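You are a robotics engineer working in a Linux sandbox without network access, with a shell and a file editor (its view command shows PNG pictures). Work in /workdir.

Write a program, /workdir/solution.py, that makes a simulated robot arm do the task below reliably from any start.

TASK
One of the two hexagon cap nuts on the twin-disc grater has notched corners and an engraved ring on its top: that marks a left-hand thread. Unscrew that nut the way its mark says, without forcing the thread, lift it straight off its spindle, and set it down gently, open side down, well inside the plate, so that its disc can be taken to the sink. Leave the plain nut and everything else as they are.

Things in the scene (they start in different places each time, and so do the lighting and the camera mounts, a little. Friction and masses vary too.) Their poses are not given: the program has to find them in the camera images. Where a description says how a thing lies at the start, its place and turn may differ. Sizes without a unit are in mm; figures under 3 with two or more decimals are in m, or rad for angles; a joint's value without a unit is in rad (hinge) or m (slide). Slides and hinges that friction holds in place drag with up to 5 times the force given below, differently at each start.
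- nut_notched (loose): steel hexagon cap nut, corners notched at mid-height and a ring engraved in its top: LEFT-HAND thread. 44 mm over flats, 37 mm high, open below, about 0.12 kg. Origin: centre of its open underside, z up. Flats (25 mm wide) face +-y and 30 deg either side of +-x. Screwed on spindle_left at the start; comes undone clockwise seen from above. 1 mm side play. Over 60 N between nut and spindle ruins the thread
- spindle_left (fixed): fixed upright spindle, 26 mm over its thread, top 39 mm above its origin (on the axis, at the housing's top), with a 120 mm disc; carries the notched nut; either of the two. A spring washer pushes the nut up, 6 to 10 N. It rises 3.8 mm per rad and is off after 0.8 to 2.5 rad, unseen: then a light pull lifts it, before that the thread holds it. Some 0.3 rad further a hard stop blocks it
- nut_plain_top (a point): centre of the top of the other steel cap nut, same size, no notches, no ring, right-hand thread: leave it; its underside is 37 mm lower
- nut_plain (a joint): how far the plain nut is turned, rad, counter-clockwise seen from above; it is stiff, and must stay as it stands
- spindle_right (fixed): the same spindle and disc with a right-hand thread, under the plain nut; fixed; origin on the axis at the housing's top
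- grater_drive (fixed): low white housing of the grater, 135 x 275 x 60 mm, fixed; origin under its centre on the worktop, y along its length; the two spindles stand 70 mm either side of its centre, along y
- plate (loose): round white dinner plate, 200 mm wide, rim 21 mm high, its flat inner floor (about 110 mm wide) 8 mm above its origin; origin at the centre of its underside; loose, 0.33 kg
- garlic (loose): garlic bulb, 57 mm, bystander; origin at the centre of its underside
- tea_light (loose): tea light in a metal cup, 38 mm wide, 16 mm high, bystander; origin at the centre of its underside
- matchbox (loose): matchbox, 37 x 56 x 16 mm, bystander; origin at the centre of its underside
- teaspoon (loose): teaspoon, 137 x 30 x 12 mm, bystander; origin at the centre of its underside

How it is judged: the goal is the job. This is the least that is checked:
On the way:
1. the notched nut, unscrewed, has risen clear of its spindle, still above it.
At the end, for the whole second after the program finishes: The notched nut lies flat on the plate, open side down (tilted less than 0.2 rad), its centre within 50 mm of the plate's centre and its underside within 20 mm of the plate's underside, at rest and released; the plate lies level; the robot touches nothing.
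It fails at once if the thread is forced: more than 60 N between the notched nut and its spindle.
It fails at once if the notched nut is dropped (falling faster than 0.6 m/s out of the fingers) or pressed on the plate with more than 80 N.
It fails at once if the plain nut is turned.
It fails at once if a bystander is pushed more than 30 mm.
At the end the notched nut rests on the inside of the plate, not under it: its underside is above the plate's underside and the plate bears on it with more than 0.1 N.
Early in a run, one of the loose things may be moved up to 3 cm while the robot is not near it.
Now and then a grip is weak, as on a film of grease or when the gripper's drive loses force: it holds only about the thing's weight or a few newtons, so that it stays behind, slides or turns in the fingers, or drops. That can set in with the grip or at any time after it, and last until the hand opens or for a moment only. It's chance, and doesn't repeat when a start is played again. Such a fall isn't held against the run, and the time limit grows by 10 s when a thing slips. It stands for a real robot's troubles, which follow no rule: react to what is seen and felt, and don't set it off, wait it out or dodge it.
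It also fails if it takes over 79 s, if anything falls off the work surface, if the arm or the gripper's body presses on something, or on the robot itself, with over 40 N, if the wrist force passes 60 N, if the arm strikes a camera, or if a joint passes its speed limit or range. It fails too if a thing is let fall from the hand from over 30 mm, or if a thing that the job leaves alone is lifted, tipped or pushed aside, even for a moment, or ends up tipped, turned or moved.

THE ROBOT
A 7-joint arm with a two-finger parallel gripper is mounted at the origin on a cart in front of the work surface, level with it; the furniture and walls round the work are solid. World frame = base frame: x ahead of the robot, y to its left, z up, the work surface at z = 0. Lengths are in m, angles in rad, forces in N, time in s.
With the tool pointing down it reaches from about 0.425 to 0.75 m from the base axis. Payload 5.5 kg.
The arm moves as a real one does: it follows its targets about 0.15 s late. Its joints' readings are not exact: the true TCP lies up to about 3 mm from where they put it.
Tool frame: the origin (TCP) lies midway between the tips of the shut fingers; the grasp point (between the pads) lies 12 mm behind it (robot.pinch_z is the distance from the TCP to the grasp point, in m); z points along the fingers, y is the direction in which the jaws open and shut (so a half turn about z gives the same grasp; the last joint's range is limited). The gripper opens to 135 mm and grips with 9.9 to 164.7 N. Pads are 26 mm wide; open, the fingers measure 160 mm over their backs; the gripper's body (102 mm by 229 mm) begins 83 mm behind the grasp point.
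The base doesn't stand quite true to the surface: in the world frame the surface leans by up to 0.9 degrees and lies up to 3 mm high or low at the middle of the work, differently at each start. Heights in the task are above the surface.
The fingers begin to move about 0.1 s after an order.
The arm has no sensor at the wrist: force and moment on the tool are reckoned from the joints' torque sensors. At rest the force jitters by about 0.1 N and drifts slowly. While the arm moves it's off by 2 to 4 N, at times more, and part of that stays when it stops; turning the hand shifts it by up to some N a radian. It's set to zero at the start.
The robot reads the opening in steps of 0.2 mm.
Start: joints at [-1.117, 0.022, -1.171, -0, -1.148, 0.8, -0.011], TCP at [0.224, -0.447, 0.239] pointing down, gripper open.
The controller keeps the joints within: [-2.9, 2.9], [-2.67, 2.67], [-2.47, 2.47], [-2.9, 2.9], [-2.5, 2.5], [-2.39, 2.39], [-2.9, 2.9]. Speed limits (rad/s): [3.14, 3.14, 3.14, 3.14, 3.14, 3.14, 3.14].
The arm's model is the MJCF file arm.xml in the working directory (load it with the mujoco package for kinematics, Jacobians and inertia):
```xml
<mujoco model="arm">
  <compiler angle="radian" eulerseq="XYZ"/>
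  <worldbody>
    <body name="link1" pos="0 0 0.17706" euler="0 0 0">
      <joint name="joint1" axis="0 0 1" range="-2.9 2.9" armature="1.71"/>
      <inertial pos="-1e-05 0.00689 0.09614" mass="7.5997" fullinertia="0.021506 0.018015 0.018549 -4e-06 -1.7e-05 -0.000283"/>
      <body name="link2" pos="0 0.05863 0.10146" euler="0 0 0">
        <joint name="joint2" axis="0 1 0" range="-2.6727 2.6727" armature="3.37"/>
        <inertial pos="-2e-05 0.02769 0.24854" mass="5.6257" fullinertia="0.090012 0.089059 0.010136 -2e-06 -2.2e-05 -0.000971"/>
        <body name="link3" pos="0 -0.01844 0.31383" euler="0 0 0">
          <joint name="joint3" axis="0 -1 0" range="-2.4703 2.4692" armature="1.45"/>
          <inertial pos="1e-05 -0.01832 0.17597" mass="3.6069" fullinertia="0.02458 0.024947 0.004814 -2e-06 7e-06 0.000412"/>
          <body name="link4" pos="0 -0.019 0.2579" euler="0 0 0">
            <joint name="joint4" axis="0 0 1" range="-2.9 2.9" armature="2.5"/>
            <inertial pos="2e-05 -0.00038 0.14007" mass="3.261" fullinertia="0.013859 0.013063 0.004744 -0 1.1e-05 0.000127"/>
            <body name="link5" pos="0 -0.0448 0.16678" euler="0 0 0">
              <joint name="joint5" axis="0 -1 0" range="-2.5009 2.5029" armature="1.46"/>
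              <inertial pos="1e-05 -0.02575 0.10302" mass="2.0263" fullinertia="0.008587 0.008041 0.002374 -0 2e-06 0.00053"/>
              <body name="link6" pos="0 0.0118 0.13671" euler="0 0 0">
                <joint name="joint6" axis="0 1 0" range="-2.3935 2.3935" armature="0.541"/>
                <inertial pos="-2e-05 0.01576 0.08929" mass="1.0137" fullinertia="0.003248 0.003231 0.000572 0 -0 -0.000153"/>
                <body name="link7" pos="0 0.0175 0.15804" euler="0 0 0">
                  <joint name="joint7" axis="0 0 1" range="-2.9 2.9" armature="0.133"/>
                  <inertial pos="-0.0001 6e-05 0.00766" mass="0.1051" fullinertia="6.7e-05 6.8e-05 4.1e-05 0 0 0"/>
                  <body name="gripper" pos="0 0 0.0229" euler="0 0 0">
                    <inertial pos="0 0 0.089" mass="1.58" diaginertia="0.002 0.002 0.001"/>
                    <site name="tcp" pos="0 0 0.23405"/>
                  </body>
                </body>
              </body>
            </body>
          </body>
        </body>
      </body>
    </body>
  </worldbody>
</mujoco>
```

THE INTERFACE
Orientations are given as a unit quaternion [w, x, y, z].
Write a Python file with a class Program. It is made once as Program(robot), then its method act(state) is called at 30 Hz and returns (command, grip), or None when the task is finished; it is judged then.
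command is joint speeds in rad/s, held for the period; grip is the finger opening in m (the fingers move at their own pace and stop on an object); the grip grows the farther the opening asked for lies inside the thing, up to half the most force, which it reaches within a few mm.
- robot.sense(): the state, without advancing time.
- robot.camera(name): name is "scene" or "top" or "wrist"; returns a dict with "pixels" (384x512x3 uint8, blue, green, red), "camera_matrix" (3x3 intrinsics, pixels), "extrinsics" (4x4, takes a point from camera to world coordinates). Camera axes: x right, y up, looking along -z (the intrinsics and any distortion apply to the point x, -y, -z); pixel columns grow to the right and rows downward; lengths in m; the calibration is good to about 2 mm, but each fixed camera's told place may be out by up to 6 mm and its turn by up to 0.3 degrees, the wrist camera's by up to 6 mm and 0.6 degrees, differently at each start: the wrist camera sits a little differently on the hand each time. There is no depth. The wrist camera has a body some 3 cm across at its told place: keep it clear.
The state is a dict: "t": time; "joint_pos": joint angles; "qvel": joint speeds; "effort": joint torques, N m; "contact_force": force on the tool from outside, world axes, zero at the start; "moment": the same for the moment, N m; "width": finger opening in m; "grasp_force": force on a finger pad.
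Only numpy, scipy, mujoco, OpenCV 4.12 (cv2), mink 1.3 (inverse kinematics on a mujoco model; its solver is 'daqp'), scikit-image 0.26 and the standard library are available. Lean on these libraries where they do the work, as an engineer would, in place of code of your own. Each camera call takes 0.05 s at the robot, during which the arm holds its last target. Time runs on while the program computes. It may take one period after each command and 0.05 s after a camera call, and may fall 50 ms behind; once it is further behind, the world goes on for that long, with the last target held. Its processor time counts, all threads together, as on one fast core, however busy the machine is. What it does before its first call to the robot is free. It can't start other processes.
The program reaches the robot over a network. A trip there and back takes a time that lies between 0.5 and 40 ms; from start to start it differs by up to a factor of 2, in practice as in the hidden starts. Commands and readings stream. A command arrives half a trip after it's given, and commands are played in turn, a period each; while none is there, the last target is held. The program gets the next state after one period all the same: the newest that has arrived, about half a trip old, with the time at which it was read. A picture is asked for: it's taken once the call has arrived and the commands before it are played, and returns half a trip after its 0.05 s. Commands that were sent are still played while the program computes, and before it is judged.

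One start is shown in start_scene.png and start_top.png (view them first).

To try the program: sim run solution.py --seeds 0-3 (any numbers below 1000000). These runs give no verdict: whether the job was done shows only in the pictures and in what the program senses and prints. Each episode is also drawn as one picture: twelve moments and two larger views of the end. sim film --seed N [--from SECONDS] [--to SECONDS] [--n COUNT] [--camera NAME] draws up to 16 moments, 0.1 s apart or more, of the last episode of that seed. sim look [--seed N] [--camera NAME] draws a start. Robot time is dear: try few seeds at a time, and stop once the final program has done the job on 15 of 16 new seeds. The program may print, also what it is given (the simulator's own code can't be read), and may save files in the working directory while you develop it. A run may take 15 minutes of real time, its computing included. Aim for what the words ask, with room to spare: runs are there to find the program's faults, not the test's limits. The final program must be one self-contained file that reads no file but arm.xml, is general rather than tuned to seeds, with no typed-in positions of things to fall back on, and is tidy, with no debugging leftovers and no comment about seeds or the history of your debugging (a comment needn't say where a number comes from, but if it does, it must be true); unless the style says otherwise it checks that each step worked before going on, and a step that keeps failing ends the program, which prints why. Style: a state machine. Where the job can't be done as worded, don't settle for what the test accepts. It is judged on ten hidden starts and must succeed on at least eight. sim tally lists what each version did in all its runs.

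View /workdir/start_scene.png

View /workdir/start_top.png

```bash
cd /workdir; ls -la; sim --help; sim run --help; sim look --help; sim film --help; nproc; python -c "import sys;print(sys.version)"
```

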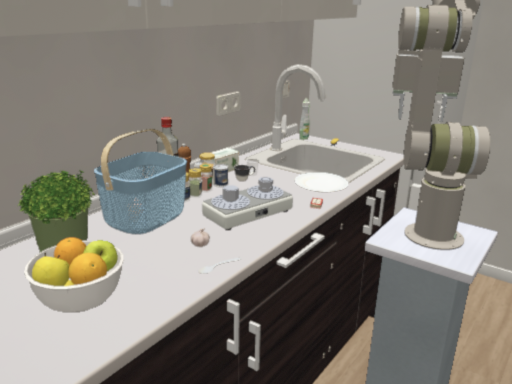

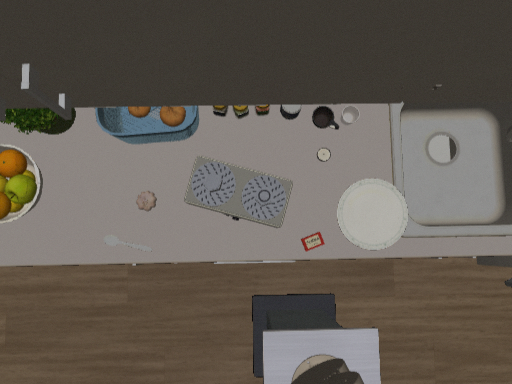

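```text
total 492
drwxr-xr-x  3 agent agent   4096 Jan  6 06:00 .
drwxr-xr-x 23 root  root    4096 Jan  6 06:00 ..
-rw-r--r--  1 agent agent   2418 Jan  1  1970 arm.xml
drwxr-xr-x  2 agent agent   4096 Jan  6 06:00 pics
-rw-r--r--  1 agent agent 203230 Jan  1  1970 start_scene.png
-rw-r--r--  1 agent agent 278601 Jan  1  1970 start_top.png
usage: sim [-h] {run,look,film,tally} ...

positional arguments:
  {run,look,film,tally}

options:
  -h, --help            show this help message and exit
usage: sim run [-h] [--seeds SEEDS] [--film] program

positional arguments:
  program

options:
  -h, --help     show this help message and exit
  --seeds SEEDS
  --film
usage: sim look [-h] [--seed SEED] [--camera CAMERA]

options:
  -h, --help       show this help message and exit
  --seed SEED
  --camera CAMERA
usage: sim film [-h] [--seed SEED] [--from START] [--to STOP] [--n N]
                [--camera CAMERA]

options:
  -h, --help       show this help message and exit
  --seed SEED
  --from START
  --to STOP
  --n N
  --camera CAMERA
4
3.13.15 (main, Aug  5 2026, 12:25:43) [GCC 15.3.0]
```

```bash
cd /workdir; for s in 1 2 3; do for c in top scene wrist; do sim look --seed $s --camera $c; done; done; ls pics; sim tally
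```

```text
picture: /workdir/pics/look_1.png
picture: /workdir/pics/look_2.png
picture: /workdir/pics/look_3.png
picture: /workdir/pics/look_4.png
picture: /workdir/pics/look_5.png
picture: /workdir/pics/look_6.png
picture: /workdir/pics/look_7.png
picture: /workdir/pics/look_8.png
picture: /workdir/pics/look_9.png
look_1.png
look_2.png
look_3.png
look_4.png
look_5.png
look_6.png
look_7.png
look_8.png
look_9.png
no runs yet
```

```bash
cd /workdir; python -c "
import cv2,numpy as np
im=[cv2.imread(f'pics/look_{i}.png') for i in range(1,10)]
print([i.shape for i in im])
cv2.imwrite('m.png',np.vstack([np.hstack(im[3*i:3*i+3]) for i in range(3)]))"
```

View /workdir/m.png

```text
[(384, 512, 3), (384, 512, 3), (384, 512, 3), (384, 512, 3), (384, 512, 3), (384, 512, 3), (384, 512, 3), (384, 512, 3), (384, 512, 3)]
```

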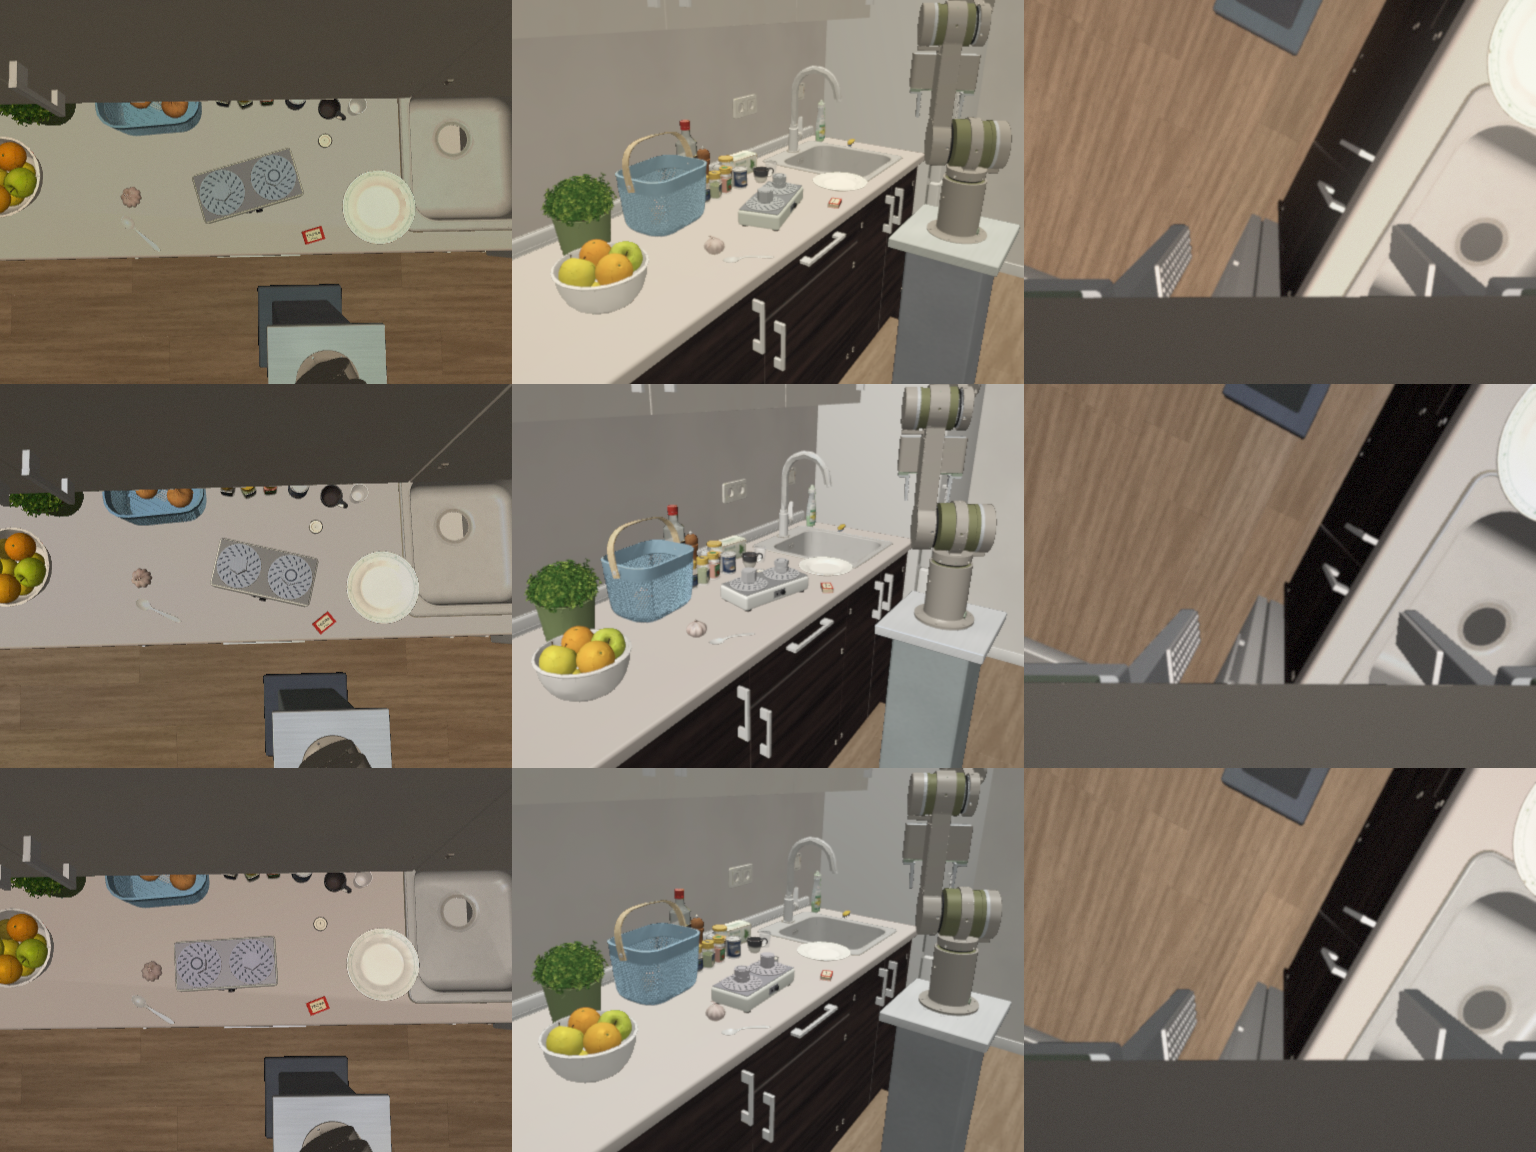

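```bash
cd /workdir; mkdir -p d; cat > probe.py <<'E'
import numpy as np, pickle, time, os
class Program:
    def __init__(s, robot):
        s.r=robot; s.n=0
        print([a for a in dir(robot) if not a.startswith('_')], robot.pinch_z)
    def act(s, st):
        if s.n==0:
            out={'st':st}
            for c in ('top','scene','wrist'):
                d=s.r.camera(c); out[c]=d
                print(c,{k:(v if k!='pixels' else v.shape) for k,v in d.items()})
            print(st)
            pickle.dump(out,open(f'd/p{len(os.listdir("d"))}.pkl','wb'))
        s.n+=1
        if s.n>3: return None
        return np.zeros(7),0.135
E
sim run probe.py --seeds 0-1; ls d pics
```

```text
seed 0: ran (1.6 s)
  peaks (forces smoothed over 0.04 s; joint_speed as a share of its limit): {'wrist_N': 0.05, 'joint_speed': 0.0}
  printed:
    ['MotionError', 'camera', 'pinch_z', 'sense'] 0.0115
    top {'pixels': (384, 512, 3), 'camera_matrix': array([[509.36205343,   0.        , 258.45038422],
           [  0.        , 509.36205343, 188.16941988],
           [  0.        ,   0.        ,   1.        ]]), 'extrinsics': array([[ 0.00266176,  0.99453827, -0.10433861,  0.40759687],
           [-0.99997533,  0.00196892, -0.00674275,  0.18937848],
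           [-0.00650049,  0.10435398,  0.99451897,  1.40131803],
           [ 0.        ,  0.        ,  0.        ,  1.        ]])}
    scene {'pixels': (384, 512, 3), 'camera_matrix': array([[491.73826808,   0.        , 254.75981013],
           [  0.        , 491.73826808, 186.24320282],
           [  0.        ,   0.        ,   1.        ]]), 'extrinsics': array([[-0.83563524,  0.17351265, -0.52115939, -0.31402217],
           [-0.54854052, -0.31298393,  0.775335  ,  1.3913778 ],
           [-0.02858408,  0.93377429,  0.35671912,  0.64924976],
           [ 0.        ,  0.        ,  0.        ,  1.        ]])}
    wrist {'pixels': (384, 512, 3), 'camera_matrix': array([[308.93505375,   0.        , 255.43107384],
           [  0.        , 308.93505375, 192.35864809],
           [  0.        ,   0.        ,   1.        ]]), 'extrinsics': array([[ 8.93231375e-01, -4.31884110e-01, -1.24955295e-01,
             1.73510971e-01],
           [ 4.49597138e-01,  8.58256979e-01,  2.47502266e-01,
            -3.74132184e-01],
           [ 3.51457992e-04, -2.77256332e-01,  9.60795922e-01,
             4.32451527e-01],
           [ 0.00000000e+00,  0.00000000e+00,  0.00000000e+00,
             1.00000000e+00]])}
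    {'t': 0.0, 'joint_pos': array([-1.11740006e+00,  2.29749951e-02, -1.17156356e+00,  7.56526030e-05,
           -1.14815305e+00,  8.00196971e-01, -1.13954530e-02]), 'qvel': array([-0.00117708, -0.00056587, -0.00095125, -0.00026173,  0.00034162,
            0.00224842,  0.00029856]), 'effort': array([-2.21102771e-01, -5.20126137e+01,  4.71045510e+01, -2.23094429e+00,
            4.13849252e+00, -4.38561786e-02,  4.47889461e-02]), 'contact_force': array([0., 0., 0.]), 'moment': array([-0.00371625, -0.00240381, -0.00558983]), 'grasp_force': 0.0, 'width': 0.135096}
seed 1: ran (1.59 s)
  peaks (forces smoothed over 0.04 s; joint_speed as a share of its limit): {'wrist_N': 0.04, 'joint_speed': 0.0}
  printed:
    ['MotionError', 'camera', 'pinch_z', 'sense'] 0.0115
    top {'pixels': (384, 512, 3), 'camera_matrix': array([[509.36205343,   0.        , 258.45038422],
           [  0.        , 509.36205343, 188.16941988],
           [  0.        ,   0.        ,   1.        ]]), 'extrinsics': array([[-0.01918897,  0.99752174, -0.06769172,  0.42433155],
           [-0.99979701, -0.0187287 ,  0.00742772,  0.19153259],
           [ 0.00614154,  0.06782051,  0.99767864,  1.39536117],
           [ 0.        ,  0.        ,  0.        ,  1.        ]])}
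    scene {'pixels': (384, 512, 3), 'camera_matrix': array([[491.73826808,   0.        , 254.75981013],
           [  0.        , 491.73826808, 186.24320282],
           [  0.        ,   0.        ,   1.        ]]), 'extrinsics': array([[-0.81907744,  0.2104161 , -0.53370143, -0.29002703],
           [-0.57365042, -0.29049423,  0.76585788,  1.41566788],
           [ 0.00611164,  0.93345496,  0.35864255,  0.64805267],
           [ 0.        ,  0.        ,  0.        ,  1.        ]])}
    wrist {'pixels': (384, 512, 3), 'camera_matrix': array([[308.93505375,   0.        , 255.43107384],
           [  0.        , 308.93505375, 192.35864809],
           [  0.        ,   0.        ,   1.        ]]), 'extrinsics': array([[ 8.93236470e-01, -4.31876299e-01, -1.24945875e-01,
             1.73507787e-01],
           [ 4.49587021e-01,  8.58262022e-01,  2.47503157e-01,
            -3.74133443e-01],
           [ 3.45551904e-04, -2.77252890e-01,  9.60796917e-01,
             4.32455597e-01],
           [ 0.00000000e+00,  0.00000000e+00,  0.00000000e+00,
             1.00000000e+00]])}
    {'t': 0.0, 'joint_pos': array([-1.11740562e+00,  2.29782170e-02, -1.17157366e+00,  6.63165164e-05,
           -1.14815074e+00,  8.00203694e-01, -1.14010858e-02]), 'qvel': array([-1.25709852e-03, -3.13288157e-05,  1.66697064e-03,  1.16332285e-03,
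            1.25074546e-03,  1.64120512e-03,  4.89320072e-04]), 'effort': array([ 4.16656179e-01, -3.99204936e+01,  3.96523840e+01, -1.52341719e+00,
            4.15462666e+00, -9.71330451e-03,  4.36929440e-02]), 'contact_force': array([0., 0., 0.]), 'moment': array([ 0.0055161 , -0.01262058,  0.00373393]), 'grasp_force': 0.0, 'width': 0.135096}
seed 0 drawn, picture: /workdir/pics/film_2_0.png
seed 1 drawn, picture: /workdir/pics/film_2_1.png
2 run
d:
p0.pkl
p1.pkl

pics:
film_2_0.png
film_2_1.png
look_1.png
look_2.png
look_3.png
look_4.png
look_5.png
look_6.png
look_7.png
look_8.png
look_9.png
```

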